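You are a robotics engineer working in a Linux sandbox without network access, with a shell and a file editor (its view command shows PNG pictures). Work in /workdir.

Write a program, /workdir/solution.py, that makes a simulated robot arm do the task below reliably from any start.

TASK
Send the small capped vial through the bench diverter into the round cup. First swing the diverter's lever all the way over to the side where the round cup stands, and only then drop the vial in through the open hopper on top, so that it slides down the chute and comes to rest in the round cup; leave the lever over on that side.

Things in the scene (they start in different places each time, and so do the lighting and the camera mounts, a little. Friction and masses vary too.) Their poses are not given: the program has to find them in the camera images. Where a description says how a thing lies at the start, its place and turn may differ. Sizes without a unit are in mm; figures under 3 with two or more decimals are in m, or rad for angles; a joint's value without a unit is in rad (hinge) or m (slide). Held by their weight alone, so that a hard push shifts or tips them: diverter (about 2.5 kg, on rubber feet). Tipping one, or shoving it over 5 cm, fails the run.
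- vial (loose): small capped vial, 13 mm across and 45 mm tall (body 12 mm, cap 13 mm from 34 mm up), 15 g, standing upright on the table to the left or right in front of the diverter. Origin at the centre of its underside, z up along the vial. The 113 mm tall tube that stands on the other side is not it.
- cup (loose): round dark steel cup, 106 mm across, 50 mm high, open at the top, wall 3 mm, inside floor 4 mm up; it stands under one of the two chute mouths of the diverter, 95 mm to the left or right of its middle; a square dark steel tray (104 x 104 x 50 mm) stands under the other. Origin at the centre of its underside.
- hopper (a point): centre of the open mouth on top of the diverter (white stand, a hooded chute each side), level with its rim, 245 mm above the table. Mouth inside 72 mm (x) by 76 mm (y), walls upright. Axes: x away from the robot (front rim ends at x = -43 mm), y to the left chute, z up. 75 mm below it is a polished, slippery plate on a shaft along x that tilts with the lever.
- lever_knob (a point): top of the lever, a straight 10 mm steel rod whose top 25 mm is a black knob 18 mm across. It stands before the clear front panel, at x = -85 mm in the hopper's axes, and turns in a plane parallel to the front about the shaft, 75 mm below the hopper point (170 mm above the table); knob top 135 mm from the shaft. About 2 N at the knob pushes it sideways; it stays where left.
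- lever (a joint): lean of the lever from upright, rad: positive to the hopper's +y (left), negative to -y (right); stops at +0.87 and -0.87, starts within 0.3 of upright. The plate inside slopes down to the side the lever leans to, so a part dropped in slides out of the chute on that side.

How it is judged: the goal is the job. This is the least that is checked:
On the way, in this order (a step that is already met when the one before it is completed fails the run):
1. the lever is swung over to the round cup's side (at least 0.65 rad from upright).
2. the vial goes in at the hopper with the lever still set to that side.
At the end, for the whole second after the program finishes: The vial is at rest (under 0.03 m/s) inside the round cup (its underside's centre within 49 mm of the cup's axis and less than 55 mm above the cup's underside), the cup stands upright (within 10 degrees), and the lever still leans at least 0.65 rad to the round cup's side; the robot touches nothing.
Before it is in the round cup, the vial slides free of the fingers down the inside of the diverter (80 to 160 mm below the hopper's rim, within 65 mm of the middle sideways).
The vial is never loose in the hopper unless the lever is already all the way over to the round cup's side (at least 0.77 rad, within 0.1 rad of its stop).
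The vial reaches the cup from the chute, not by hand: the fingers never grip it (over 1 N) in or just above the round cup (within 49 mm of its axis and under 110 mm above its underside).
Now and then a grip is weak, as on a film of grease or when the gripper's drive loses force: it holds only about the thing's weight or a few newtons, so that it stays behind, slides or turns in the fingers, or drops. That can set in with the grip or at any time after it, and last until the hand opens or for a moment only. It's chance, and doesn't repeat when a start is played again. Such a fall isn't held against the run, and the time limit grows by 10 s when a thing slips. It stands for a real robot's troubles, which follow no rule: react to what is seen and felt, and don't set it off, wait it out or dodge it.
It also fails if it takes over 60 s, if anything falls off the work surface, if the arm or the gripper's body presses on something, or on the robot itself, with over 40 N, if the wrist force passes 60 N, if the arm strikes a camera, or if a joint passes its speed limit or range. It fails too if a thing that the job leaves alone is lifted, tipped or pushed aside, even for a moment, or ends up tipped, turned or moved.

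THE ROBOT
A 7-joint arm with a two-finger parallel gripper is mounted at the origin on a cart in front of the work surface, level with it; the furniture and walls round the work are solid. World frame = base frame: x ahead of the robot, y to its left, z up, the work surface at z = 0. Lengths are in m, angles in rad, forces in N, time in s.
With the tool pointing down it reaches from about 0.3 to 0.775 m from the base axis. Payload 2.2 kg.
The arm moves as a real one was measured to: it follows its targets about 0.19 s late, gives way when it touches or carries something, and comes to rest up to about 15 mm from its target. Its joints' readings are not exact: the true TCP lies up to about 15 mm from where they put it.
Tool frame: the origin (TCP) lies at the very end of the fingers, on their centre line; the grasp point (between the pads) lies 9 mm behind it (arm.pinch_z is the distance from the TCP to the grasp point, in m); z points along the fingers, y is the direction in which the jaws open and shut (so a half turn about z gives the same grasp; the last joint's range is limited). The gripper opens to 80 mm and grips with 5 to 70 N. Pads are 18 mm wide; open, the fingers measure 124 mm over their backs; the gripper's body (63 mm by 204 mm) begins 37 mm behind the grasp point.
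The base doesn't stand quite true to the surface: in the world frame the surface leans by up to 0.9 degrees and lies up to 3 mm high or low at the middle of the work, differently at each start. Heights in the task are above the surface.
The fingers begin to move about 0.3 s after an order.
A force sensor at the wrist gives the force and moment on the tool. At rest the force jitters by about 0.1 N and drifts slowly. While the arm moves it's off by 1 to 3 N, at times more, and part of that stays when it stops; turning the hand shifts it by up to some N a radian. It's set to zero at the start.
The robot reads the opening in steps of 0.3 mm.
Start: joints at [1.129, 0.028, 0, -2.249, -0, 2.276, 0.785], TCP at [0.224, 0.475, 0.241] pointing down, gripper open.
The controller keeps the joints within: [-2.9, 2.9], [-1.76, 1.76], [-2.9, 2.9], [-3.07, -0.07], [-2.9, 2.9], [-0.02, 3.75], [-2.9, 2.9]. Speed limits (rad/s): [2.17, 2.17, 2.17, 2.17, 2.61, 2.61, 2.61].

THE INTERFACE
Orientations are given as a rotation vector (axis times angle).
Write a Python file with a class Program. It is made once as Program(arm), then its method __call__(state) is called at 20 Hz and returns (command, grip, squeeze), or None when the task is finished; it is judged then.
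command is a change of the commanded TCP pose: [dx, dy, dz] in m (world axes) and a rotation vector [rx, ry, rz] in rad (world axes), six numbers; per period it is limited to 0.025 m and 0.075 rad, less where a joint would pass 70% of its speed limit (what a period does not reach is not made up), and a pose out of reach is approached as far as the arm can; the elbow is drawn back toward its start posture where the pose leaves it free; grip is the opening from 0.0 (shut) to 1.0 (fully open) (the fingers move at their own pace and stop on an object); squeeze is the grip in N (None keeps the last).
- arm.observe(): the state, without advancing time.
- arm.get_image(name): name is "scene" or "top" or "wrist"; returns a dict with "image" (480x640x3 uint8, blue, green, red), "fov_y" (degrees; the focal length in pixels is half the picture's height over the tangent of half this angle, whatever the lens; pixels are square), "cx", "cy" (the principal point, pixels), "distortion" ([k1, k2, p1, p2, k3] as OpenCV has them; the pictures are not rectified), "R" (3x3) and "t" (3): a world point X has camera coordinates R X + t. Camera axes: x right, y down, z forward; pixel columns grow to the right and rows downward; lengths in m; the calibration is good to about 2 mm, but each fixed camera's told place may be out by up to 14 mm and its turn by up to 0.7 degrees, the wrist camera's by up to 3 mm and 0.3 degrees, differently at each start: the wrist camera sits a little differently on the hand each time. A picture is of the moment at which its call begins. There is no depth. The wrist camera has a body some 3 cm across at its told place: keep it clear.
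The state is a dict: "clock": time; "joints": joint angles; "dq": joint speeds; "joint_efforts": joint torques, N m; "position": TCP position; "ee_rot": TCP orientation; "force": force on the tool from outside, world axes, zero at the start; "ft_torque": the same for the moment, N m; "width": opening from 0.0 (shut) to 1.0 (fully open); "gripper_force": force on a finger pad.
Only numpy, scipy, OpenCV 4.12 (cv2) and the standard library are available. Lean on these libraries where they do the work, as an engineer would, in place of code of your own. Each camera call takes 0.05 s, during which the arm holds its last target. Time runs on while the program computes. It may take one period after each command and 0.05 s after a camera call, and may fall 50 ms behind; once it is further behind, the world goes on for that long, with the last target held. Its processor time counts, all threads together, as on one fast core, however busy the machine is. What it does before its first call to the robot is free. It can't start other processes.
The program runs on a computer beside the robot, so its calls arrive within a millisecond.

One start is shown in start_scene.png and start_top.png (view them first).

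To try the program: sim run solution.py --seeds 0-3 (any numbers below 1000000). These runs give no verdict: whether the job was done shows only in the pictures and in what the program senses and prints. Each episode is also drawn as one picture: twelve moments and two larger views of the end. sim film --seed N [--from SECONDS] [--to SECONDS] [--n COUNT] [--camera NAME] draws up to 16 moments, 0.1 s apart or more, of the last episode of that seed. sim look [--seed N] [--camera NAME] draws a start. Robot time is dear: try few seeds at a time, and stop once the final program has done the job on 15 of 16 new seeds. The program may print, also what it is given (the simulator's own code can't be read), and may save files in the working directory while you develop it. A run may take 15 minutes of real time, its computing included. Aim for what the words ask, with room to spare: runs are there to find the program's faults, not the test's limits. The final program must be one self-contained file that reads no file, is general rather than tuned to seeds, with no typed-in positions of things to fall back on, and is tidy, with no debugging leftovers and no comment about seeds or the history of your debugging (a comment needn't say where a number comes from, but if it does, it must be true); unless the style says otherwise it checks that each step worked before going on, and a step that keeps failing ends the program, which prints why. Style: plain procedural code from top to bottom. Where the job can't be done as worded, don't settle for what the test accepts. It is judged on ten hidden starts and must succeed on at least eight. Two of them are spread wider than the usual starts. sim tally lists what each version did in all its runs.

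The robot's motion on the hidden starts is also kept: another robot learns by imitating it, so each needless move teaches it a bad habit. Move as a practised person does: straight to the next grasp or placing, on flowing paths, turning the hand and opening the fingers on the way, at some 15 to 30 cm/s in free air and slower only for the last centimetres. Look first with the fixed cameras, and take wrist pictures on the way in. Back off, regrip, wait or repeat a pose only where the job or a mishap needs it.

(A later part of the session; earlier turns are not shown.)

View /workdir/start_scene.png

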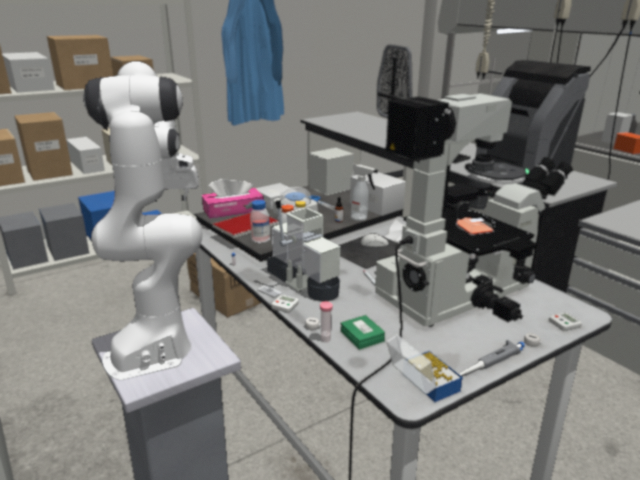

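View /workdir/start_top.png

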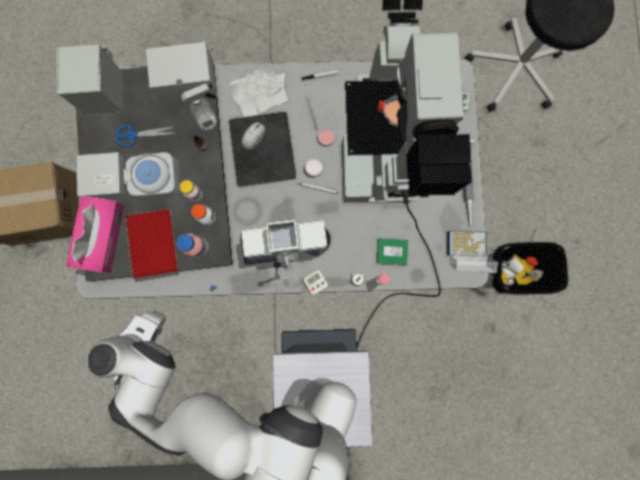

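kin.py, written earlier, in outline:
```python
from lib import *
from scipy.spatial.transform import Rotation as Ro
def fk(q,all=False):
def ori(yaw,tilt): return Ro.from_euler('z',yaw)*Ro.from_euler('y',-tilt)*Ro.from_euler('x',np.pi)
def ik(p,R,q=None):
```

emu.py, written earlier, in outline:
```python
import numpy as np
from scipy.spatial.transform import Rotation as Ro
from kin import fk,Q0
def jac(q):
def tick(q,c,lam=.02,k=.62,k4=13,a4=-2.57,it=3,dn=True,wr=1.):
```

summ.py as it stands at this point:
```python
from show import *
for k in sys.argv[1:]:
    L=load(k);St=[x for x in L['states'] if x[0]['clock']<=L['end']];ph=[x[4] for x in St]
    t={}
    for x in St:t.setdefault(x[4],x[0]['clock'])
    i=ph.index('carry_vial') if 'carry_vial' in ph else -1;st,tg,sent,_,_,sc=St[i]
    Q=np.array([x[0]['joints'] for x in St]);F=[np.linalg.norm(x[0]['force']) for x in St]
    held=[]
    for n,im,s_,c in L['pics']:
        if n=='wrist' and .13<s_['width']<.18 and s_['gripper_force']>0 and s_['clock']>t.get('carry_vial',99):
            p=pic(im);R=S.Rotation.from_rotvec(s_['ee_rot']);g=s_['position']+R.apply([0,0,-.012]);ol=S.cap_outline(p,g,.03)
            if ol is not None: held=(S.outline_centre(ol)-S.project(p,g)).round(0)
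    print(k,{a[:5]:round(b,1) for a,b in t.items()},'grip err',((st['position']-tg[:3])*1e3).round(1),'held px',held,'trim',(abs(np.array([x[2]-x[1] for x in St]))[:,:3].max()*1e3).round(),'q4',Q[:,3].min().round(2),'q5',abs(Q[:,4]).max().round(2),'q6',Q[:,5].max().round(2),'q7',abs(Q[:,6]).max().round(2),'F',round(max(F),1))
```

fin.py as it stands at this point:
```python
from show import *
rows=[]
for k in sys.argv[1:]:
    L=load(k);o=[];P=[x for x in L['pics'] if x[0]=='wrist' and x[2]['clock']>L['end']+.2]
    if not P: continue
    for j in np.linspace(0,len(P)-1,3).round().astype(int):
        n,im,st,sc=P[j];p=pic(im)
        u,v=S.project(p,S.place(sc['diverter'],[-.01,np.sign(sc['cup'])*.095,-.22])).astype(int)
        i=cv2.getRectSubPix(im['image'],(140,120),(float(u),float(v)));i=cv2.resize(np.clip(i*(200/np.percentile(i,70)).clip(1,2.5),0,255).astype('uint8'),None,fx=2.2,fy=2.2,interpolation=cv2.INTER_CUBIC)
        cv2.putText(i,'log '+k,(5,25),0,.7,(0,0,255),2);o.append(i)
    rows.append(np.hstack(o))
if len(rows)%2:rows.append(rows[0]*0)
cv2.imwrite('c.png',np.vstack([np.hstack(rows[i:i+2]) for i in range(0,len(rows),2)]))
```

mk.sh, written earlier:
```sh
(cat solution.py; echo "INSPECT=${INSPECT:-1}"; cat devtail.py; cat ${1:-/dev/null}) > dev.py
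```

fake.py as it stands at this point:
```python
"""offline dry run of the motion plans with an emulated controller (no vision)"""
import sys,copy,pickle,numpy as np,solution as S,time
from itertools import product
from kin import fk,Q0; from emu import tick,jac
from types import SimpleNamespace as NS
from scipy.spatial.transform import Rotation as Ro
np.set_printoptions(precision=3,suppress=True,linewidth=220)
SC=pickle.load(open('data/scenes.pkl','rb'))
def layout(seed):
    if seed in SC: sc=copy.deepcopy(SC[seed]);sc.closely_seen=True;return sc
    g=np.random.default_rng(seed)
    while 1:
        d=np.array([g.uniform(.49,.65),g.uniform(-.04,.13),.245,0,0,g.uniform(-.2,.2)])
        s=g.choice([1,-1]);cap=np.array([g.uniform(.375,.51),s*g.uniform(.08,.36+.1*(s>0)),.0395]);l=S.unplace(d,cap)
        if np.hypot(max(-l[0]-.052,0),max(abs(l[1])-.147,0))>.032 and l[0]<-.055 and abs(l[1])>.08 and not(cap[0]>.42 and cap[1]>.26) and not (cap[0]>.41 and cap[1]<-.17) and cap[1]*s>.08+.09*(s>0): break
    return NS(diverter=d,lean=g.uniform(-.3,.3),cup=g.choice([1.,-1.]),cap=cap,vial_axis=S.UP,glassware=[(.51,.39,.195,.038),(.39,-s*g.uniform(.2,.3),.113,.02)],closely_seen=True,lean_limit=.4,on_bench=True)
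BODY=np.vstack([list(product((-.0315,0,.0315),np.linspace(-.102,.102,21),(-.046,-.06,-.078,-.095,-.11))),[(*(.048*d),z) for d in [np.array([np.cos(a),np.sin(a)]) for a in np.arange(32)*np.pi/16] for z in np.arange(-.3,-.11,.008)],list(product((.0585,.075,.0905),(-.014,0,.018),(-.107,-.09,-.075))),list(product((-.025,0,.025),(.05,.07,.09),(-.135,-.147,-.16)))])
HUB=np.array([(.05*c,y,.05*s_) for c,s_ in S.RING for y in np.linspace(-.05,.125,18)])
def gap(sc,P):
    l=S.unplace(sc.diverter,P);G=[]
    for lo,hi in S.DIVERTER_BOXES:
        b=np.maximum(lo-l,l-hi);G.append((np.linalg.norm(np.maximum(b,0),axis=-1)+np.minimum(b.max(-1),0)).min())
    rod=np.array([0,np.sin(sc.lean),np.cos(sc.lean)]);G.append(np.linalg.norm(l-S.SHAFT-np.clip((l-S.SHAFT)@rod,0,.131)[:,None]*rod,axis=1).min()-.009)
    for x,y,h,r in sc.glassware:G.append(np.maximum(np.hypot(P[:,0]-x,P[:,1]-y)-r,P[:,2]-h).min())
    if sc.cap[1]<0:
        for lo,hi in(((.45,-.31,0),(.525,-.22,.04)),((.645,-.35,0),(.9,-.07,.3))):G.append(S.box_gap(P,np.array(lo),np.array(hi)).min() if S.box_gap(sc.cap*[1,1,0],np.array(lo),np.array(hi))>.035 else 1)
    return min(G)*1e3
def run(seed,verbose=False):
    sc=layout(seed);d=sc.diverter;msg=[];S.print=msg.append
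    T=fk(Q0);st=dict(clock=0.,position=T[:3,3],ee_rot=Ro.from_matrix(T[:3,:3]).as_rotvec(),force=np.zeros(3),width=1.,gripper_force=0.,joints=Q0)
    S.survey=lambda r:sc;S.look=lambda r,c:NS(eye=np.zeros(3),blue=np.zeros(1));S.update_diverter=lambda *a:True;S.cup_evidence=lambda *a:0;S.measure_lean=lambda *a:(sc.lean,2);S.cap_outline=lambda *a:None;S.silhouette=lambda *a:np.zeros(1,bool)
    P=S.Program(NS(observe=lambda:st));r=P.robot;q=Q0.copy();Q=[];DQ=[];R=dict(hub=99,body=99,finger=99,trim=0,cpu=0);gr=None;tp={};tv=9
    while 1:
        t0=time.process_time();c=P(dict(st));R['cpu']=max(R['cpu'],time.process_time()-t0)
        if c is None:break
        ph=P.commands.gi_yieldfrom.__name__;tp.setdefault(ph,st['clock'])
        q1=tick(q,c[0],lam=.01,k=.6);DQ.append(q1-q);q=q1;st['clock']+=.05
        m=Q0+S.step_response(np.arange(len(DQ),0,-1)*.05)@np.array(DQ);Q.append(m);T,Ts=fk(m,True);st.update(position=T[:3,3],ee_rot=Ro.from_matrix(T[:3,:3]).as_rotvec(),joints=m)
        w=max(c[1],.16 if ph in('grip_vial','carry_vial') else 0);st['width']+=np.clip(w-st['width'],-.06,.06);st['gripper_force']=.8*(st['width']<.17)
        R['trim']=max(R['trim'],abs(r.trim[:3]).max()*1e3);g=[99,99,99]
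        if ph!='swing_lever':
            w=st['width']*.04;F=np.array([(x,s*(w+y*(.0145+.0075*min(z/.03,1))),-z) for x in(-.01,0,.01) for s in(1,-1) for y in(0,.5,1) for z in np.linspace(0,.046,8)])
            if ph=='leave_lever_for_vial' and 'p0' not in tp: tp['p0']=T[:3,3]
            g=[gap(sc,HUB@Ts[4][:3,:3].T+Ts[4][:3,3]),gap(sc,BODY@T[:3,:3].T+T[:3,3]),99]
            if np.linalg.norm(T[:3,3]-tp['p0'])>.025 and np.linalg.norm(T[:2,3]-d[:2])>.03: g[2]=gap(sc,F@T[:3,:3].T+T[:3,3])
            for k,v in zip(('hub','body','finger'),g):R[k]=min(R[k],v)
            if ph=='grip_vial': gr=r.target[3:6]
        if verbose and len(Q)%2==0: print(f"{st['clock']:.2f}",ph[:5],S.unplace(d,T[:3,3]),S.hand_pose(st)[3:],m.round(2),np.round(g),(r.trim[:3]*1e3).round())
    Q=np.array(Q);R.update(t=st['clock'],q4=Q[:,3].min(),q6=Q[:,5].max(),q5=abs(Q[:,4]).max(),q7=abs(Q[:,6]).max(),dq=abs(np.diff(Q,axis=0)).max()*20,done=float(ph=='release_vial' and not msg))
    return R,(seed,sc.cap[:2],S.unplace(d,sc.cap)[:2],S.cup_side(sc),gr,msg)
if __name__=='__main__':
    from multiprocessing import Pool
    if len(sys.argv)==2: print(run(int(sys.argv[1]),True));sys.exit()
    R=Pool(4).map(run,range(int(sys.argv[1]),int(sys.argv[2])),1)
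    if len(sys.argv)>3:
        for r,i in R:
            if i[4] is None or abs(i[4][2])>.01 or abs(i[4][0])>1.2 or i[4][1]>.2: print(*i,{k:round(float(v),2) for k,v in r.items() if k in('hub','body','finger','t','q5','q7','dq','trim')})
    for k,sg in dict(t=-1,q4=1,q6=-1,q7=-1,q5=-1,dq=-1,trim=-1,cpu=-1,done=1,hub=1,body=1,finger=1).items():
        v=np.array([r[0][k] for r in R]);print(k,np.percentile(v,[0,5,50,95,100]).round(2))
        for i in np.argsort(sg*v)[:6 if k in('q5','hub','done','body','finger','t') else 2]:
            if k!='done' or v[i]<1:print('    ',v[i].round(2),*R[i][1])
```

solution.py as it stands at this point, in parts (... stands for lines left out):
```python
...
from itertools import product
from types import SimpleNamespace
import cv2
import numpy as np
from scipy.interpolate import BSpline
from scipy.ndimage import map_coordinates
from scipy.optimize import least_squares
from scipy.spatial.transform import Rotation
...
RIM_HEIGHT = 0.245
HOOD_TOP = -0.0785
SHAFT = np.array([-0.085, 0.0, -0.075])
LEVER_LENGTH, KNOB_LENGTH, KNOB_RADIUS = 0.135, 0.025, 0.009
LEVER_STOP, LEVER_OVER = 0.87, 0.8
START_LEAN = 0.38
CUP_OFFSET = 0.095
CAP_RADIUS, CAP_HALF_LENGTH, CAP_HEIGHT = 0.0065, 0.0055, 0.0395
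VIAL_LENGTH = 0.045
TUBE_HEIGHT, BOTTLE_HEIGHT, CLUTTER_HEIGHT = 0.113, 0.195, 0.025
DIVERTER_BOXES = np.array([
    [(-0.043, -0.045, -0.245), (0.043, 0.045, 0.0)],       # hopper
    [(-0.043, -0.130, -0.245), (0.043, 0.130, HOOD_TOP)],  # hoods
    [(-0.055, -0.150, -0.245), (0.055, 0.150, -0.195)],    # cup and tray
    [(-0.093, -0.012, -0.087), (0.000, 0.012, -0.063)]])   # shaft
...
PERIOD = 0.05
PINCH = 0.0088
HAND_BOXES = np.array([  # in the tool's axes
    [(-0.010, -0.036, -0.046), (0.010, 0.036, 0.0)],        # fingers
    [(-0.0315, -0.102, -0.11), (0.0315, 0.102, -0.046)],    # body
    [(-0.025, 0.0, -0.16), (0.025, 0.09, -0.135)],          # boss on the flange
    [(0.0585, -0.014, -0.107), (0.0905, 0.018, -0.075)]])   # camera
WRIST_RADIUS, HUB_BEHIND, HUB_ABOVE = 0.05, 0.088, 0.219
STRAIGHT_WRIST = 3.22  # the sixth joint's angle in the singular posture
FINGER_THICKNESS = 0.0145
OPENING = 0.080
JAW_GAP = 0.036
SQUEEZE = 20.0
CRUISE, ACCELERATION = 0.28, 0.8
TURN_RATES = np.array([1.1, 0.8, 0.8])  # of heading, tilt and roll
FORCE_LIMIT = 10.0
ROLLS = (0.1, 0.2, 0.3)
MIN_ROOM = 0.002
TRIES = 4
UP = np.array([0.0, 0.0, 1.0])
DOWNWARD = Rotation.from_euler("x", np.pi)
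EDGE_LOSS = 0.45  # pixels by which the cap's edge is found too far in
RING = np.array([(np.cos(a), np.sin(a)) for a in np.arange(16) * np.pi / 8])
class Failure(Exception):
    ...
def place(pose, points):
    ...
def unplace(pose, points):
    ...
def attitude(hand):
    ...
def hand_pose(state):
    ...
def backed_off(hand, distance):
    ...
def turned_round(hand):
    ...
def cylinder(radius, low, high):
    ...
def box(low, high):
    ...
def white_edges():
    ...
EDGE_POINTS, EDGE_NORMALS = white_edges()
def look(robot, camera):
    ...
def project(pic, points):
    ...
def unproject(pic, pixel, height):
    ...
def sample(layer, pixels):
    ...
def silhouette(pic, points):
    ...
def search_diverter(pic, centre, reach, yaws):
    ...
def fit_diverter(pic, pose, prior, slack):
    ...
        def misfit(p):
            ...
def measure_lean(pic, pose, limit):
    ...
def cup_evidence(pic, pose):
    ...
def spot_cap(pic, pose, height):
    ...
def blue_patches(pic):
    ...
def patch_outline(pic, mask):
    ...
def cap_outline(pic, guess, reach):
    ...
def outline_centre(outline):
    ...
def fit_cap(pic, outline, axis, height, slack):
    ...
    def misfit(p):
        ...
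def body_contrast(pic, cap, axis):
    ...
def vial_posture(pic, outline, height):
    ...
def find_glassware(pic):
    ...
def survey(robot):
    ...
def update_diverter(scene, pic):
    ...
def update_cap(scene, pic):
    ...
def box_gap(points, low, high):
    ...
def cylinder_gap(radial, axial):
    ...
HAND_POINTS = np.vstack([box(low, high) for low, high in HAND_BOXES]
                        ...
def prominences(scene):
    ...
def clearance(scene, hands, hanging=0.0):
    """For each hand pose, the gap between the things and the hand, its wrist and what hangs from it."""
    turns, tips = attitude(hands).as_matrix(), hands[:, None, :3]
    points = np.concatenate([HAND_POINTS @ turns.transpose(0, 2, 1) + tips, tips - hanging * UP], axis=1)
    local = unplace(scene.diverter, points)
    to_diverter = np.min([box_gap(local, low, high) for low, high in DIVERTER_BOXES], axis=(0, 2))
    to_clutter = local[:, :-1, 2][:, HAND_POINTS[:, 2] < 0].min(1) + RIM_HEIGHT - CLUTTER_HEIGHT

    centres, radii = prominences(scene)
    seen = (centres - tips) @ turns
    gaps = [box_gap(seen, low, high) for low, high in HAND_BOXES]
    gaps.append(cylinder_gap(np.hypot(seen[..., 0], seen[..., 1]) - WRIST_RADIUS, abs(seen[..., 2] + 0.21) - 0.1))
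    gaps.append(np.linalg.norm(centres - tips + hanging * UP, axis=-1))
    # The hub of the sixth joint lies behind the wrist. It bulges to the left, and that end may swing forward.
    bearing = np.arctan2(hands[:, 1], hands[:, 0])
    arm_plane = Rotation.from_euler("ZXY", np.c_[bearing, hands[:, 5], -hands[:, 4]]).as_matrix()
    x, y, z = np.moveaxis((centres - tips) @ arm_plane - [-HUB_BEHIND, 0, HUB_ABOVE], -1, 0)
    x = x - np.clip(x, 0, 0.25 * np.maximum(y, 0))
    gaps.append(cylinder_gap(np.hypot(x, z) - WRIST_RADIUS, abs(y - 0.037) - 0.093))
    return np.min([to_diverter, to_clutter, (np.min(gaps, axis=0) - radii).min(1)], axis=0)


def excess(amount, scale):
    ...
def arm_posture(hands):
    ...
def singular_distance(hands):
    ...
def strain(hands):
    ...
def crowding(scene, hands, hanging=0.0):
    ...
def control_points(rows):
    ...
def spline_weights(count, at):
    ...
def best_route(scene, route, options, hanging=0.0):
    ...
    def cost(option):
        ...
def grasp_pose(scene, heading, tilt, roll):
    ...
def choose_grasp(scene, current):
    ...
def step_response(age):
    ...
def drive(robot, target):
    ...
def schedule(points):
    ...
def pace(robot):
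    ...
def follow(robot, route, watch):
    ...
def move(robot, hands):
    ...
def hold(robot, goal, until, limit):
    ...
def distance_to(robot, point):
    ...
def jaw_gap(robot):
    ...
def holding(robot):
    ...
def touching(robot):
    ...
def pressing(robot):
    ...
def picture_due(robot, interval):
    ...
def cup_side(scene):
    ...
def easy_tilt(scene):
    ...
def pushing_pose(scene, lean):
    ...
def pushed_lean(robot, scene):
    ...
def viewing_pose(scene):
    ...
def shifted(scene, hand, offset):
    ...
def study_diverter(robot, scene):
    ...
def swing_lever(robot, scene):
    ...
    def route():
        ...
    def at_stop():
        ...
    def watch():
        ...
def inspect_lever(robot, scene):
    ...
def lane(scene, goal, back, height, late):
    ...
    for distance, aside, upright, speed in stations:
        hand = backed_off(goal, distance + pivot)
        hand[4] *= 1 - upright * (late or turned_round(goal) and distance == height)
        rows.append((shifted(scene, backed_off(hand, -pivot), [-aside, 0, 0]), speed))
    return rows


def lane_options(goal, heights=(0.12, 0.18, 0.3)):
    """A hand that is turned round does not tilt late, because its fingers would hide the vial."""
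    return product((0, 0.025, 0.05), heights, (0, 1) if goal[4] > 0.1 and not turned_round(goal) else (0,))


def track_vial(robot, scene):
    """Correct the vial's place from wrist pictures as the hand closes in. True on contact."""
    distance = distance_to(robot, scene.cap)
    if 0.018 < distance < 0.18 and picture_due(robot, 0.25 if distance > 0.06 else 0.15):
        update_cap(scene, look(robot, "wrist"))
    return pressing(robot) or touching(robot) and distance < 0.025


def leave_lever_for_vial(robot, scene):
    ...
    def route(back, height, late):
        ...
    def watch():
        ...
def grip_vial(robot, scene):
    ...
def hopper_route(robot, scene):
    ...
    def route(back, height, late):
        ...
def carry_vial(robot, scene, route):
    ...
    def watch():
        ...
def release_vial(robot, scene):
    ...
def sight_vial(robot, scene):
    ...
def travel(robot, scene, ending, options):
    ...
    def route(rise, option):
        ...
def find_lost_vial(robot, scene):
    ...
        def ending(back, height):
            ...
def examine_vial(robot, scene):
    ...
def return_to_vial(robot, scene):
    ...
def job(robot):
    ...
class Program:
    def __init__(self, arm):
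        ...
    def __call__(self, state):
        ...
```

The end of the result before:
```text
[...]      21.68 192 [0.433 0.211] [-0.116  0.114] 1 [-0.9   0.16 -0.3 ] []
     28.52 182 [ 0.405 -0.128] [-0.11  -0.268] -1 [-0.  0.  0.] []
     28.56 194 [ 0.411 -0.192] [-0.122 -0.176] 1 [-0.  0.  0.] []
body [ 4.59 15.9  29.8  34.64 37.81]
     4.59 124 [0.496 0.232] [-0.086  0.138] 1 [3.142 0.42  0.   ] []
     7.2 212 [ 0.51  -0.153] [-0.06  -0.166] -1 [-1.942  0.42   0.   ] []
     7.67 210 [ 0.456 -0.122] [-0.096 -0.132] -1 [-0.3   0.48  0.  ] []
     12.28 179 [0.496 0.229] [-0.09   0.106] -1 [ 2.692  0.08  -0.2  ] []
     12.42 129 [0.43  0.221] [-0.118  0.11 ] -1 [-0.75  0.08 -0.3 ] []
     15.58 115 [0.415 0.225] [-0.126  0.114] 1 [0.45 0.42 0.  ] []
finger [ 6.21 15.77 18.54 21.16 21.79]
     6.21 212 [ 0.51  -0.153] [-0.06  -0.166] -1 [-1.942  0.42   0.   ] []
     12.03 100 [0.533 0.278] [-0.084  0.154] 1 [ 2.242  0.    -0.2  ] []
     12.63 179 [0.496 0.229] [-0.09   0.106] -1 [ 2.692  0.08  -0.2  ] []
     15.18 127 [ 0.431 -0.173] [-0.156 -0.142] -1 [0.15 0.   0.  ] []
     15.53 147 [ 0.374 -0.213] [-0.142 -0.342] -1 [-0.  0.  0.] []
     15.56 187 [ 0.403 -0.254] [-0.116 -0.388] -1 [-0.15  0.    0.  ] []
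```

```bash
cd /workdir && cp solution.py roll.py; cp old3.py solution.py; sed -i 's/gr=r.target\[3:6\]/gr=r.target[3:6]/' fake.py; cat > t20.py <<'E'
import sys,numpy as np,roll as S,fake,pickle
from itertools import product
from kin import fk,Q0
from emu import tick
from scipy.spatial.transform import Rotation as Ro
sc=fake.layout(int(sys.argv[1]));sc.lean=.87*S.cup_side(sc);b=np.arctan2(sc.cap[1],sc.cap[0])
O=np.array([o for o in product(np.arange(-2.4,3.2,.15),np.arange(0,.7,.06),(-.1,0,.1,.2,.3))]);G=S.grasp_pose(sc,*O.T)
for ch in(.025,.012):
  S.CLUTTER_HEIGHT=ch;r=np.minimum(S.clearance(sc,G),S.clearance(sc,S.backed_off(G,.04)));js=S.attitude(G).apply([0,1,0])[:,2];print('clutter',ch,'bearing',b)
  for roll in(0,.1,.2,.3):
    m=np.nonzero((O[:,2]==roll)&(S.arm_posture(G)[2]<3.66))[0]
    for i in m[np.argsort(-r[m])[:3]]:print(O[i],round(r[i]*1e3,1),'slope',js[i].round(2))
E
OMP_NUM_THREADS=1 python3 t20.py 303;OMP_NUM_THREADS=1 python3 t20.py 212
```

```text
clutter 0.025 bearing -0.30425510512773174
[0.3  0.48 0.  ] -2.2 slope 0.26
[0.3  0.54 0.  ] -2.8 slope 0.29
[-2.4   0.48  0.  ] -3.6 slope -0.4
[0.3  0.54 0.1 ] 0.1 slope 0.21
[0.45 0.48 0.1 ] -0.3 slope 0.24
[-2.4   0.48  0.1 ] -1.1 slope -0.35
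[-2.4   0.48  0.2 ] 1.6 slope -0.29
[-2.4   0.42  0.2 ] 1.4 slope -0.25
[-2.25  0.42  0.2 ] 1.4 slope -0.3
[-2.25  0.42  0.3 ] 5.0 slope -0.25
[-2.4   0.42  0.3 ] 3.2 slope -0.19
[-2.4   0.48  0.3 ] 3.1 slope -0.23
clutter 0.012 bearing -0.30425510512773174
[-1.8   0.48  0.  ] 3.5 slope -0.46
[-2.4   0.48  0.  ] 3.5 slope -0.4
[-1.65  0.48  0.  ] 3.5 slope -0.45
[-1.8   0.48  0.1 ] 6.0 slope -0.47
[-1.65  0.48  0.1 ] 6.0 slope -0.47
[-1.5   0.48  0.1 ] 6.0 slope -0.46
[-2.25  0.48  0.2 ] 7.3 slope -0.35
[-2.1   0.48  0.2 ] 7.1 slope -0.4
[1.65 0.48 0.2 ] 5.9 slope 0.49
[-2.1   0.42  0.3 ] 7.5 slope -0.31
[-1.95  0.42  0.3 ] 7.5 slope -0.36
[-2.1   0.48  0.3 ] 6.8 slope -0.36
clutter 0.025 bearing -0.29056920945145137
[-2.4   0.42  0.  ] 3.2 slope -0.35
[-1.8   0.42  0.  ] 3.2 slope -0.41
[-1.95  0.42  0.  ] 2.9 slope -0.41
[-2.4   0.42  0.1 ] 5.8 slope -0.3
[-2.25  0.42  0.1 ] 3.1 slope -0.34
[-2.25  0.36  0.1 ] 3.0 slope -0.29
[-2.4   0.42  0.2 ] 8.0 slope -0.24
[-2.4   0.36  0.2 ] 7.1 slope -0.19
[-2.25  0.36  0.2 ] 7.1 slope -0.24
[-2.25  0.36  0.3 ] 9.2 slope -0.2
[-2.4   0.42  0.3 ] 8.3 slope -0.18
[-2.4   0.36  0.3 ] 8.1 slope -0.14
clutter 0.012 bearing -0.29056920945145137
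[-2.1   0.48  0.  ] 7.5 slope -0.45
[-2.25  0.48  0.  ] 7.5 slope -0.43
[-1.95  0.48  0.  ] 7.1 slope -0.46
[-2.1   0.42  0.1 ] 8.4 slope -0.37
[-2.25  0.48  0.1 ] 8.4 slope -0.39
[-1.95  0.42  0.1 ] 8.3 slope -0.4
[-1.95  0.42  0.2 ] 9.3 slope -0.38
[-2.1   0.42  0.2 ] 9.3 slope -0.34
[-2.25  0.48  0.2 ] 9.0 slope -0.34
[-1.95  0.36  0.3 ] 10.1 slope -0.31
[-2.1   0.42  0.3 ] 10.0 slope -0.31
[-1.8   0.36  0.3 ] 9.9 slope -0.35
```

```bash
cd /workdir && cat > t21.py <<'E'
import sys,numpy as np,solution as S,fake
from multiprocessing import Pool
def f(a):
    seed,h,t=a;S.choose_grasp=lambda *x:(np.array([h,t]),1)
    sc=fake.layout(seed);sc.lean=.87*S.cup_side(sc);ch=S.CLUTTER_HEIGHT;g=S.grasp_pose(sc,h,t)[None];r1=S.clearance(sc,g)[0];S.CLUTTER_HEIGHT=-1;r0=S.clearance(sc,g)[0];S.CLUTTER_HEIGHT=ch
    r,i=fake.run(seed);return a,round(r1*1e3),round(r0*1e3),{k:round(float(v),2) for k,v in r.items() if k in('hub','body','finger','t','q5','q7','q6','trim')},i[-1]
for x in Pool(4).map(f,[(s,h,t) for s in(303,212) for h in(-1.5,-1.8,-2.1,1.3) for t in(.3,.36,.42,.48)],1):print(*x)
E
OMP_NUM_THREADS=1 OPENBLAS_NUM_THREADS=1 python3 t21.py
```

```text
(303, -1.5, 0.3) -20 -20 {'hub': 6.48, 'body': 3.33, 'finger': 22.24, 'trim': 0.54, 't': 12.05, 'q6': 3.24, 'q5': 0.18, 'q7': 1.99} []
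(303, -1.5, 0.36) -12 -12 {'hub': 17.31, 'body': 1.66, 'finger': 22.27, 'trim': 0.56, 't': 12.05, 'q6': 3.33, 'q5': 0.18, 'q7': 2.02} []
(303, -1.5, 0.42) -7 -7 {'hub': 28.48, 'body': 0.49, 'finger': 22.18, 'trim': 0.65, 't': 12.15, 'q6': 3.43, 'q5': 0.18, 'q7': 2.04} []
(303, -1.5, 0.48) -5 -1 {'hub': 39.96, 'body': -0.98, 'finger': 22.2, 'trim': 0.81, 't': 12.15, 'q6': 3.53, 'q5': 0.18, 'q7': 2.05} []
(303, -1.8, 0.3) -20 -20 {'hub': 11.67, 'body': 6.69, 'finger': 22.12, 'trim': 0.52, 't': 12.6, 'q6': 3.24, 'q5': 0.18, 'q7': 2.34} []
(303, -1.8, 0.36) -12 -12 {'hub': 22.74, 'body': 8.46, 'finger': 20.69, 'trim': 0.57, 't': 13.35, 'q6': 3.34, 'q5': 0.18, 'q7': 2.37} []
(303, -1.8, 0.42) -7 -7 {'hub': 28.92, 'body': 10.33, 'finger': 22.16, 'trim': 0.52, 't': 13.4, 'q6': 3.44, 'q5': 0.18, 'q7': 2.34} []
(303, -1.8, 0.48) -4 4 {'hub': 39.5, 'body': 10.38, 'finger': 16.78, 'trim': 0.56, 't': 13.3, 'q6': 3.54, 'q5': 0.18, 'q7': 2.35} []
(303, -2.1, 0.3) -20 -20 {'hub': 16.38, 'body': 7.26, 'finger': 14.63, 'trim': 0.49, 't': 13.1, 'q6': 3.24, 'q5': 0.18, 'q7': 2.69} []
(303, -2.1, 0.36) -12 -12 {'hub': 27.26, 'body': 8.14, 'finger': 14.68, 'trim': 0.56, 't': 13.9, 'q6': 3.34, 'q5': 0.18, 'q7': 2.71} []
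(303, -2.1, 0.42) -7 -7 {'hub': 35.2, 'body': 10.39, 'finger': 14.62, 'trim': 0.55, 't': 14.0, 'q6': 3.44, 'q5': 0.18, 'q7': 2.71} []
(303, -2.1, 0.48) -5 4 {'hub': 43.54, 'body': 9.45, 'finger': 14.54, 'trim': 0.54, 't': 14.1, 'q6': 3.54, 'q5': 0.19, 'q7': 2.7} []
(303, 1.3, 0.3) -26 -26 {'hub': -8.44, 'body': -26.6, 'finger': 16.69, 'trim': 0.52, 't': 12.0, 'q6': 3.23, 'q5': 0.45, 'q7': 1.18} []
(303, 1.3, 0.36) -22 -22 {'hub': -6.92, 'body': -22.64, 'finger': 16.7, 'trim': 0.6, 't': 12.45, 'q6': 3.34, 'q5': 0.47, 'q7': 1.2} []
(303, 1.3, 0.42) -18 -18 {'hub': -8.87, 'body': -18.73, 'finger': 16.8, 'trim': 0.63, 't': 12.95, 'q6': 3.44, 'q5': 0.51, 'q7': 1.24} []
(303, 1.3, 0.48) -14 -14 {'hub': -2.69, 'body': -14.9, 'finger': 16.82, 'trim': 0.65, 't': 13.35, 'q6': 3.54, 'q5': 0.54, 'q7': 1.26} []
(212, -1.5, 0.3) -7 -7 {'hub': 23.57, 'body': -8.02, 'finger': 4.8, 'trim': 0.63, 't': 12.6, 'q6': 3.23, 'q5': 0.19, 'q7': 2.09} []
(212, -1.5, 0.36) -9 -9 {'hub': 31.68, 'body': -9.85, 'finger': 4.49, 'trim': 0.67, 't': 12.5, 'q6': 3.33, 'q5': 0.19, 'q7': 2.11} []
(212, -1.5, 0.42) -12 -12 {'hub': 31.27, 'body': -19.07, 'finger': 0.67, 'trim': 0.55, 't': 12.6, 'q6': 3.43, 'q5': 0.19, 'q7': 2.0} []
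(212, -1.5, 0.48) -11 -11 {'hub': 39.68, 'body': -19.69, 'finger': 0.11, 'trim': 0.57, 't': 12.85, 'q6': 3.53, 'q5': 0.19, 'q7': 2.01} []
(212, -1.8, 0.3) -7 -7 {'hub': 25.56, 'body': -1.37, 'finger': 6.98, 'trim': 0.7, 't': 12.45, 'q6': 3.23, 'q5': 0.19, 'q7': 2.42} []
(212, -1.8, 0.36) 0 0 {'hub': 38.71, 'body': 4.76, 'finger': 6.72, 'trim': 0.65, 't': 13.45, 'q6': 3.33, 'q5': 0.24, 'q7': 2.48} []
(212, -1.8, 0.42) 3 6 {'hub': 38.88, 'body': 3.59, 'finger': 6.07, 'trim': 0.53, 't': 13.3, 'q6': 3.43, 'q5': 0.19, 'q7': 2.38} []
(212, -1.8, 0.48) -3 5 {'hub': 46.25, 'body': 3.09, 'finger': 5.84, 'trim': 0.56, 't': 13.5, 'q6': 3.53, 'q5': 0.19, 'q7': 2.4} []
(212, -2.1, 0.3) -7 -7 {'hub': 30.29, 'body': -0.4, 'finger': 5.16, 'trim': 0.74, 't': 13.0, 'q6': 3.23, 'q5': 0.22, 'q7': 2.77} []
(212, -2.1, 0.36) 0 0 {'hub': 43.22, 'body': 5.27, 'finger': 5.01, 'trim': 0.56, 't': 14.3, 'q6': 3.33, 'q5': 0.3, 'q7': 2.83} []
(212, -2.1, 0.42) 2 6 {'hub': 42.82, 'body': 6.98, 'finger': 5.02, 'trim': 0.64, 't': 14.1, 'q6': 3.43, 'q5': 0.19, 'q7': 2.73} []
(212, -2.1, 0.48) -5 8 {'hub': 52.42, 'body': 12.19, 'finger': 4.98, 'trim': 0.64, 't': 14.55, 'q6': 3.53, 'q5': 0.23, 'q7': 2.78} []
(212, 1.3, 0.3) -12 -12 {'hub': -7.16, 'body': -12.28, 'finger': 7.01, 'trim': 0.51, 't': 11.85, 'q6': 3.23, 'q5': 0.42, 'q7': 1.14} []
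(212, 1.3, 0.36) -8 -8 {'hub': -5.07, 'body': -8.42, 'finger': 6.75, 'trim': 0.48, 't': 12.0, 'q6': 3.33, 'q5': 0.43, 'q7': 1.15} []
(212, 1.3, 0.42) -4 -4 {'hub': 0.14, 'body': -4.62, 'finger': 6.51, 'trim': 0.61, 't': 12.6, 'q6': 3.44, 'q5': 0.47, 'q7': 1.19} []
(212, 1.3, 0.48) -3 -1 {'hub': 8.14, 'body': -0.91, 'finger': 6.26, 'trim': 0.63, 't': 13.0, 'q6': 3.54, 'q5': 0.5, 'q7': 1.21} []
```

```bash
cd /workdir && python3 - <<'E'
s=open('solution.py').read()
a=s.index("    # The hub of the sixth joint");b=s.index("    gaps.append(cylinder_gap(np.hypot(x, z)")
s=s[:a]+'''    # The hub of the sixth joint lies behind the wrist and bulges to the left.
    # That end swings forward, the more so as the hand turns left.
    bearing = np.arctan2(hands[:, 1], hands[:, 0])
    arm_plane = Rotation.from_euler("ZY", np.c_[bearing, -hands[:, 4]]).as_matrix()
    x, y, z = np.moveaxis((centres - tips) @ arm_plane - [-HUB_BEHIND, 0, HUB_ABOVE], -1, 0)
    swing = np.clip(0.22 + 0.15 * (hands[:, 3] - bearing), 0, 0.5)
    x = x - np.clip(x, 0, swing[:, None] * np.maximum(y, 0))
'''+s[b:]
open('solution.py','w').write(s)
E
export OMP_NUM_THREADS=1 OPENBLAS_NUM_THREADS=1; python3 fake.py 303 | tail -1| sed 's/np.float64//g'; python3 fake.py 100 220 | grep -A4 -E '^(hub|body|finger|done|q7|trim)'; python3 fake.py 1000 1200 | grep -A4 -E '^(hub|body|finger|done|q7|trim|q5)'
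```

```text
({'hub': (16.597539398059205), 'body': (7.127130540323549), 'finger': (22.215460097362456), 'trim': (0.5392853514379098), 'cpu': 0.2732884580000001, 't': 12.900000000000048, 'q4': (-2.6974714605169803), 'q6': (3.338618249423649), 'q5': (0.1833438414998655), 'q7': (2.145157748270033), 'dq': (1.0660338448556672), 'done': 1.0}, (303, array([ 0.505, -0.159]), array([-0.032, -0.188]), -1, array([-1.642,  0.36 ,  0.   ]), []))
q7 [0.88 0.98 1.24 1.92 2.55]
     2.55 212 [ 0.51  -0.153] [-0.06  -0.166] -1 [-1.942  0.42   0.   ] []
     2.51 175 [0.368 0.402] [-0.198  0.322] -1 [-0.75  0.    0.  ] []
q5 [0.09 0.13 0.22 0.33 0.39]
     0.39 110 [ 0.442 -0.112] [-0.094 -0.212] -1 [-0.   0.3  0. ] []
--
trim [0.37 0.41 0.57 0.81 1.11]
     1.11 156 [ 0.408 -0.155] [-0.118 -0.16 ] -1 [-0.3  0.3  0. ] []
     0.96 210 [ 0.456 -0.122] [-0.096 -0.132] -1 [-0.3   0.48  0.  ] []
cpu [0.08 0.09 0.12 0.22 0.26]
     0.26 115 [0.415 0.225] [-0.126  0.114] 1 [0.45 0.42 0.  ] []
--
done [1. 1. 1. 1. 1.]
hub [23.43 32.23 95.19 99.   99.  ]
     23.43 150 [ 0.458 -0.146] [-0.076 -0.256] -1 [-0.3   0.36  0.  ] []
     25.74 154 [ 0.429 -0.137] [-0.108 -0.248] -1 [-0.75  0.06  0.  ] []
     27.58 136 [0.43  0.271] [-0.114  0.188] 1 [-0.3  0.   0. ] []
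     28.52 182 [ 0.405 -0.128] [-0.11  -0.268] -1 [-0.  0.  0.] []
--
body [ 4.59 12.55 29.91 34.64 37.81]
     4.59 124 [0.496 0.232] [-0.086  0.138] 1 [3.142 0.42  0.   ] []
     7.2 212 [ 0.51  -0.153] [-0.06  -0.166] -1 [-1.942  0.42   0.   ] []
     7.67 210 [ 0.456 -0.122] [-0.096 -0.132] -1 [-0.3   0.48  0.  ] []
     8.86 100 [0.533 0.278] [-0.084  0.154] 1 [2.992 0.42  0.   ] []
--
finger [ 6.21 15.79 18.54 21.24 21.79]
     6.21 212 [ 0.51  -0.153] [-0.06  -0.166] -1 [-1.942  0.42   0.   ] []
     14.09 179 [0.496 0.229] [-0.09   0.106] -1 [2.692 0.18  0.   ] []
     15.4 100 [0.533 0.278] [-0.084  0.154] 1 [2.992 0.42  0.   ] []
     15.53 147 [ 0.374 -0.213] [-0.142 -0.342] -1 [-0.  0.  0.] []
q7 [0.78 0.84 1.15 2.12 2.54]
     2.54 1194 [0.461 0.206] [-0.073  0.205] 1 [1.642 0.    0.   ] []
     2.51 1163 [0.437 0.178] [-0.063  0.196] 1 [1.642 0.    0.   ] []
q5 [0.09 0.14 0.22 0.34 0.48]
     0.48 1097 [0.466 0.19 ] [-0.089  0.124] 1 [3.142 0.42  0.   ] []
     0.41 1010 [ 0.462 -0.153] [-0.057 -0.222] -1 [-0.    0.42  0.  ] []
     0.4 1132 [ 0.381 -0.176] [-0.113 -0.155] -1 [-0.3   0.36  0.  ] []
     0.4 1126 [ 0.432 -0.114] [-0.101 -0.198] -1 [-0.   0.3  0. ] []
--
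trim [ 0.35  0.41  0.53  0.9  19.52]
     19.52 1097 [0.466 0.19 ] [-0.089  0.124] 1 [3.142 0.42  0.   ] []
     1.15 1023 [ 0.391 -0.122] [-0.141 -0.085] 1 [-0.15  0.3   0.  ] []
cpu [0.04 0.09 0.1  0.15 0.23]
     0.23 1027 [0.413 0.409] [-0.103  0.28 ] -1 [0.75 0.54 0.  ] []
--
done [0. 1. 1. 1. 1.]
     0.0 1138 [ 0.442 -0.11 ] [-0.101 -0.122] -1 None ['Stopped: there is no room for the hand round the vial.']
hub [11.84 33.81 99.   99.   99.  ]
     11.84 1075 [ 0.472 -0.153] [-0.09  -0.158] 1 [0.15 0.06 0.  ] []
     14.69 1145 [ 0.403 -0.272] [-0.115 -0.262] -1 [-0.15  0.    0.  ] []
     17.4 1109 [ 0.386 -0.225] [-0.13  -0.251] -1 [-0.15  0.    0.  ] []
     26.39 1010 [ 0.462 -0.153] [-0.057 -0.222] -1 [-0.    0.42  0.  ] []
--
body [-4.91 -3.81 26.13 35.8  37.64]
     -4.91 1032 [ 0.386 -0.334] [-0.266 -0.272] 1 [0.15 0.   0.  ] []
     -4.9 1113 [ 0.387 -0.222] [-0.245 -0.192] 1 [0.15 0.   0.  ] []
     -4.72 1055 [ 0.375 -0.183] [-0.248 -0.15 ] 1 [-0.  0.  0.] []
     -4.66 1004 [ 0.376 -0.162] [-0.3   -0.128] -1 [0.15 0.   0.  ] []
--
finger [12.83 16.48 18.85 21.19 99.  ]
     12.83 1012 [0.441 0.197] [-0.072  0.186] -1 [-0.15  0.06  0.  ] []
     15.46 1195 [ 0.387 -0.173] [-0.13  -0.317] -1 [-0.15  0.    0.  ] []
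     15.53 1181 [0.457 0.229] [-0.108  0.122] -1 [2.542 0.06  0.   ] []
     15.61 1044 [ 0.483 -0.081] [-0.091 -0.134] -1 [-0.3   0.48  0.  ] []
```

```bash
cd /workdir && sh mk.sh; sim run dev.py --seeds 303,212; python3 summ.py 25 26; python3 fin.py 25 26
```

View /workdir/c.png

```text
seed 303: ran (11.55 s)
  peaks (forces smoothed over 0.04 s; joint_speed as a share of its limit): {'wrist_N': 6.97, 'joint_speed': 0.42}
  printed:
    lever True 0.832 1.38 cup -7.5
    grasp (array([-1.7916,  0.42  ]), np.float64(0.0038753146899035903)) vial [-0.0282 -0.1936 -0.2056]
    The vial slipped from the fingers.
    posture (array([ 0.541 , -0.1869,  0.0153]), array([ 0.9848, -0.1736, -0.    ]))
    grasp (array([0.4255, 0.42  ]), np.float64(-0.025381960022924838)) vial [ 0.0105 -0.1878 -0.2445]
    Stopped: the vial has fallen where there is no room for the hand.
    END at 10.1
    log 25
seed 212: ran (17.4 s)
  peaks (forces smoothed over 0.04 s; joint_speed as a share of its limit): {'wrist_N': 5.23, 'joint_speed': 0.59}
  printed:
    lever True 0.861 2.5 cup -3.8
    grasp (array([-1.7916,  0.42  ]), np.float64(0.006387635979153865)) vial [-0.06   -0.1679 -0.2046]
    END at 13.95
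    log 26
seed 212 drawn, picture: /workdir/pics/film_37_212.png
seed 303 drawn, picture: /workdir/pics/film_37_303.png
2 run
25 {'swing': 0.0, 'leave': 4.0, 'grip_': 7.8, 'carry': 8.4, 'find_': 8.4, '': 10.1} grip err [ 4.9 -1.6  0.7] held px [] trim 16.0 q4 -2.7 q5 0.19 q6 3.33 q7 2.28 F 7.7
26 {'swing': 0.0, 'leave': 4.1, 'grip_': 8.2, 'carry': 8.8, 'relea': 12.8, '': 13.9} grip err [ 3.3 -0.6 -1.4] held px [-4. -1.] trim 31.0 q4 -2.96 q5 0.39 q6 3.46 q7 2.35 F 5.7
```

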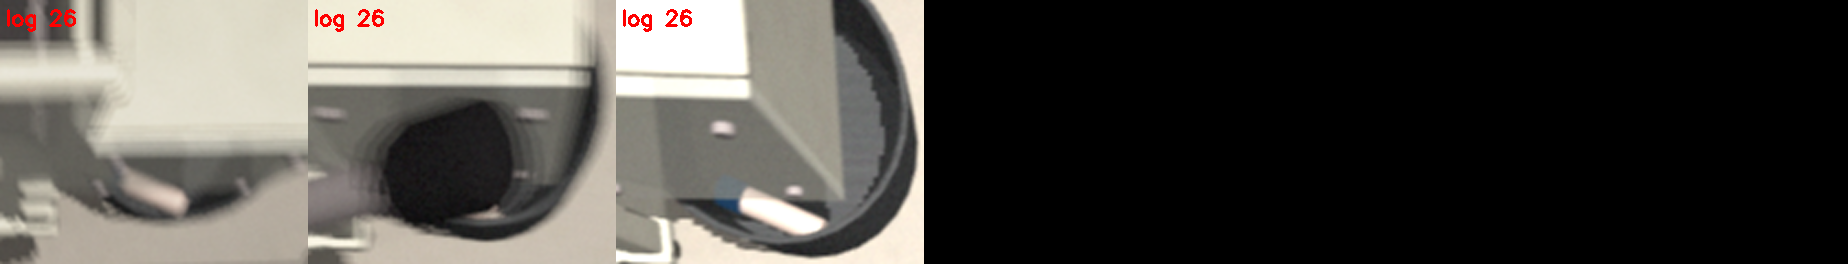

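```bash
cd /workdir && python3 - <<'E'
s=open('solution.py').read()
a=s.index("def lane_options(");b=s.index("def track_vial(")
s=s[:a]+'''def lane_options(goal, heights=(0.12, 0.18, 0.3)):
    """Only a hand that faces ahead may tilt late: turned aside, its fingers would hide or sweep the vial."""
    facing = abs(goal[3] - np.arctan2(goal[1], goal[0])) < 0.6
    return product((0, 0.025, 0.05), heights, (0, 1) if facing and goal[4] > 0.1 else (0,))


'''+s[b:]
open('solution.py','w').write(s)
f=open('fake.py').read()
f=f.replace("            for k,v in zip(('hub'","            if ph=='leave_lever_for_vial' and st['width']>.4:\n                Pw=F@T[:3,:3].T+T[:3,3];R['vial']=min(R.get('vial',99),1e3*S.cylinder_gap(np.linalg.norm(Pw[:,:2]-sc.cap[:2],axis=1)-.0065,Pw[:,2]-sc.cap[2]-.0055).min())\n            for k,v in zip(('hub'").replace("R=dict(hub=99,","R=dict(vial=99,hub=99,").replace("hub=1,body=1,finger=1","hub=1,body=1,finger=1,vial=1").replace("'finger','t') else","'finger','t','vial') else")
open('fake.py','w').write(f)
E
export OMP_NUM_THREADS=1 OPENBLAS_NUM_THREADS=1; python3 fake.py 303 | tail -1| sed 's/np.float64//g';python3 fake.py 212 | tail -1| sed 's/np.float64//g'; python3 fake.py 100 220 | grep -A6 -E '^(vial|trim|q5)'; python3 fake.py 1000 1200 | grep -A6 -E '^(vial|trim|q5)'
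```

```text
({'vial': (9.30514856865604), 'hub': (20.17404725942635), 'body': (9.07225706845934), 'finger': (22.144998215686044), 'trim': (0.5668539413719288), 'cpu': 0.08144262499999999, 't': 12.30000000000004, 'q4': (-2.759671845327727), 'q6': (3.3349190232912846), 'q5': (0.1833438414998655), 'q7': (2.191507465114372), 'dq': (1.0715796241374786), 'done': 1.0}, (303, array([ 0.505, -0.159]), array([-0.032, -0.188]), -1, array([-1.642,  0.36 ,  0.   ]), []))
({'vial': (8.545307721556506), 'hub': (50.497731163488794), 'body': (9.823720793217822), 'finger': (6.2698360781653175), 'trim': (1.8847557079119388), 'cpu': 0.08236501900000004, 't': 14.500000000000071, 'q4': (-2.9466307964334244), 'q6': (3.4294845754947096), 'q5': (0.3383361577909071), 'q7': (2.697938219565727), 'dq': (1.5579386757617502), 'done': 1.0}, (212, array([ 0.51 , -0.153]), array([-0.06 , -0.166]), -1, array([-1.942,  0.42 ,  0.   ]), []))
q5 [0.09 0.13 0.22 0.34 0.39]
     0.39 110 [ 0.442 -0.112] [-0.094 -0.212] -1 [-0.   0.3  0. ] []
     0.36 150 [ 0.458 -0.146] [-0.076 -0.256] -1 [-0.3   0.36  0.  ] []
     0.36 159 [ 0.396 -0.173] [-0.134 -0.184] -1 [-0.3   0.24  0.  ] []
     0.34 156 [ 0.408 -0.155] [-0.118 -0.16 ] -1 [-0.3  0.3  0. ] []
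     0.34 147 [ 0.374 -0.213] [-0.142 -0.342] -1 [-0.  0.  0.] []
     0.34 212 [ 0.51  -0.153] [-0.06  -0.166] -1 [-1.942  0.42   0.   ] []
--
trim [0.37 0.41 0.57 0.85 1.88]
     1.88 212 [ 0.51  -0.153] [-0.06  -0.166] -1 [-1.942  0.42   0.   ] []
     1.11 156 [ 0.408 -0.155] [-0.118 -0.16 ] -1 [-0.3  0.3  0. ] []
cpu [0.08 0.08 0.09 0.17 0.2 ]
     0.2 218 [0.461 0.245] [-0.096  0.168] -1 [0.15 0.12 0.  ] []
     0.18 150 [ 0.458 -0.146] [-0.076 -0.256] -1 [-0.3   0.36  0.  ] []
done [1. 1. 1. 1. 1.]
--
vial [ 8.55  9.89 11.1  11.36 11.47]
     8.55 212 [ 0.51  -0.153] [-0.06  -0.166] -1 [-1.942  0.42   0.   ] []
     8.85 205 [0.48  0.199] [-0.106  0.18 ] 1 [0.15 0.42 0.  ] []
     8.91 103 [0.388 0.254] [-0.112  0.17 ] 1 [0.3  0.36 0.  ] []
     9.39 110 [ 0.442 -0.112] [-0.094 -0.212] -1 [-0.   0.3  0. ] []
     9.66 129 [0.43  0.221] [-0.118  0.11 ] -1 [0.3  0.42 0.  ] []
     9.68 100 [0.533 0.278] [-0.084  0.154] 1 [2.992 0.42  0.   ] []
q5 [0.09 0.14 0.22 0.34 0.48]
     0.48 1097 [0.466 0.19 ] [-0.089  0.124] 1 [3.142 0.42  0.   ] []
     0.41 1010 [ 0.462 -0.153] [-0.057 -0.222] -1 [-0.    0.42  0.  ] []
     0.4 1132 [ 0.381 -0.176] [-0.113 -0.155] -1 [-0.3   0.36  0.  ] []
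     0.4 1126 [ 0.432 -0.114] [-0.101 -0.198] -1 [-0.   0.3  0. ] []
     0.37 1119 [0.5   0.202] [-0.085  0.129] 1 [3.292 0.48  0.   ] []
     0.37 1168 [ 0.408 -0.136] [-0.109 -0.166] -1 [-0.3   0.36  0.  ] []
--
trim [ 0.35  0.41  0.53  0.9  19.52]
     19.52 1097 [0.466 0.19 ] [-0.089  0.124] 1 [3.142 0.42  0.   ] []
     1.15 1023 [ 0.391 -0.122] [-0.141 -0.085] 1 [-0.15  0.3   0.  ] []
cpu [0.03 0.08 0.09 0.14 0.18]
     0.18 1080 [0.51  0.215] [-0.123  0.113] 1 [0.3  0.48 0.  ] []
     0.18 1003 [ 0.47  -0.141] [-0.111 -0.185] -1 [-0.    0.36  0.  ] []
done [0. 1. 1. 1. 1.]
--
vial [ 7.76  9.67 11.08 11.36 99.  ]
     7.76 1010 [ 0.462 -0.153] [-0.057 -0.222] -1 [-0.    0.42  0.  ] []
     8.41 1047 [ 0.481 -0.156] [-0.085 -0.194] -1 [-0.    0.36  0.  ] []
     8.53 1003 [ 0.47  -0.141] [-0.111 -0.185] -1 [-0.    0.36  0.  ] []
     8.91 1140 [0.437 0.174] [-0.099  0.153] 1 [0.15 0.48 0.  ] []
     9.17 1142 [ 0.504 -0.096] [-0.103 -0.166] -1 [-0.    0.42  0.  ] []
     9.17 1015 [0.419 0.178] [-0.135  0.09 ] -1 [0.15 0.36 0.  ] []
```

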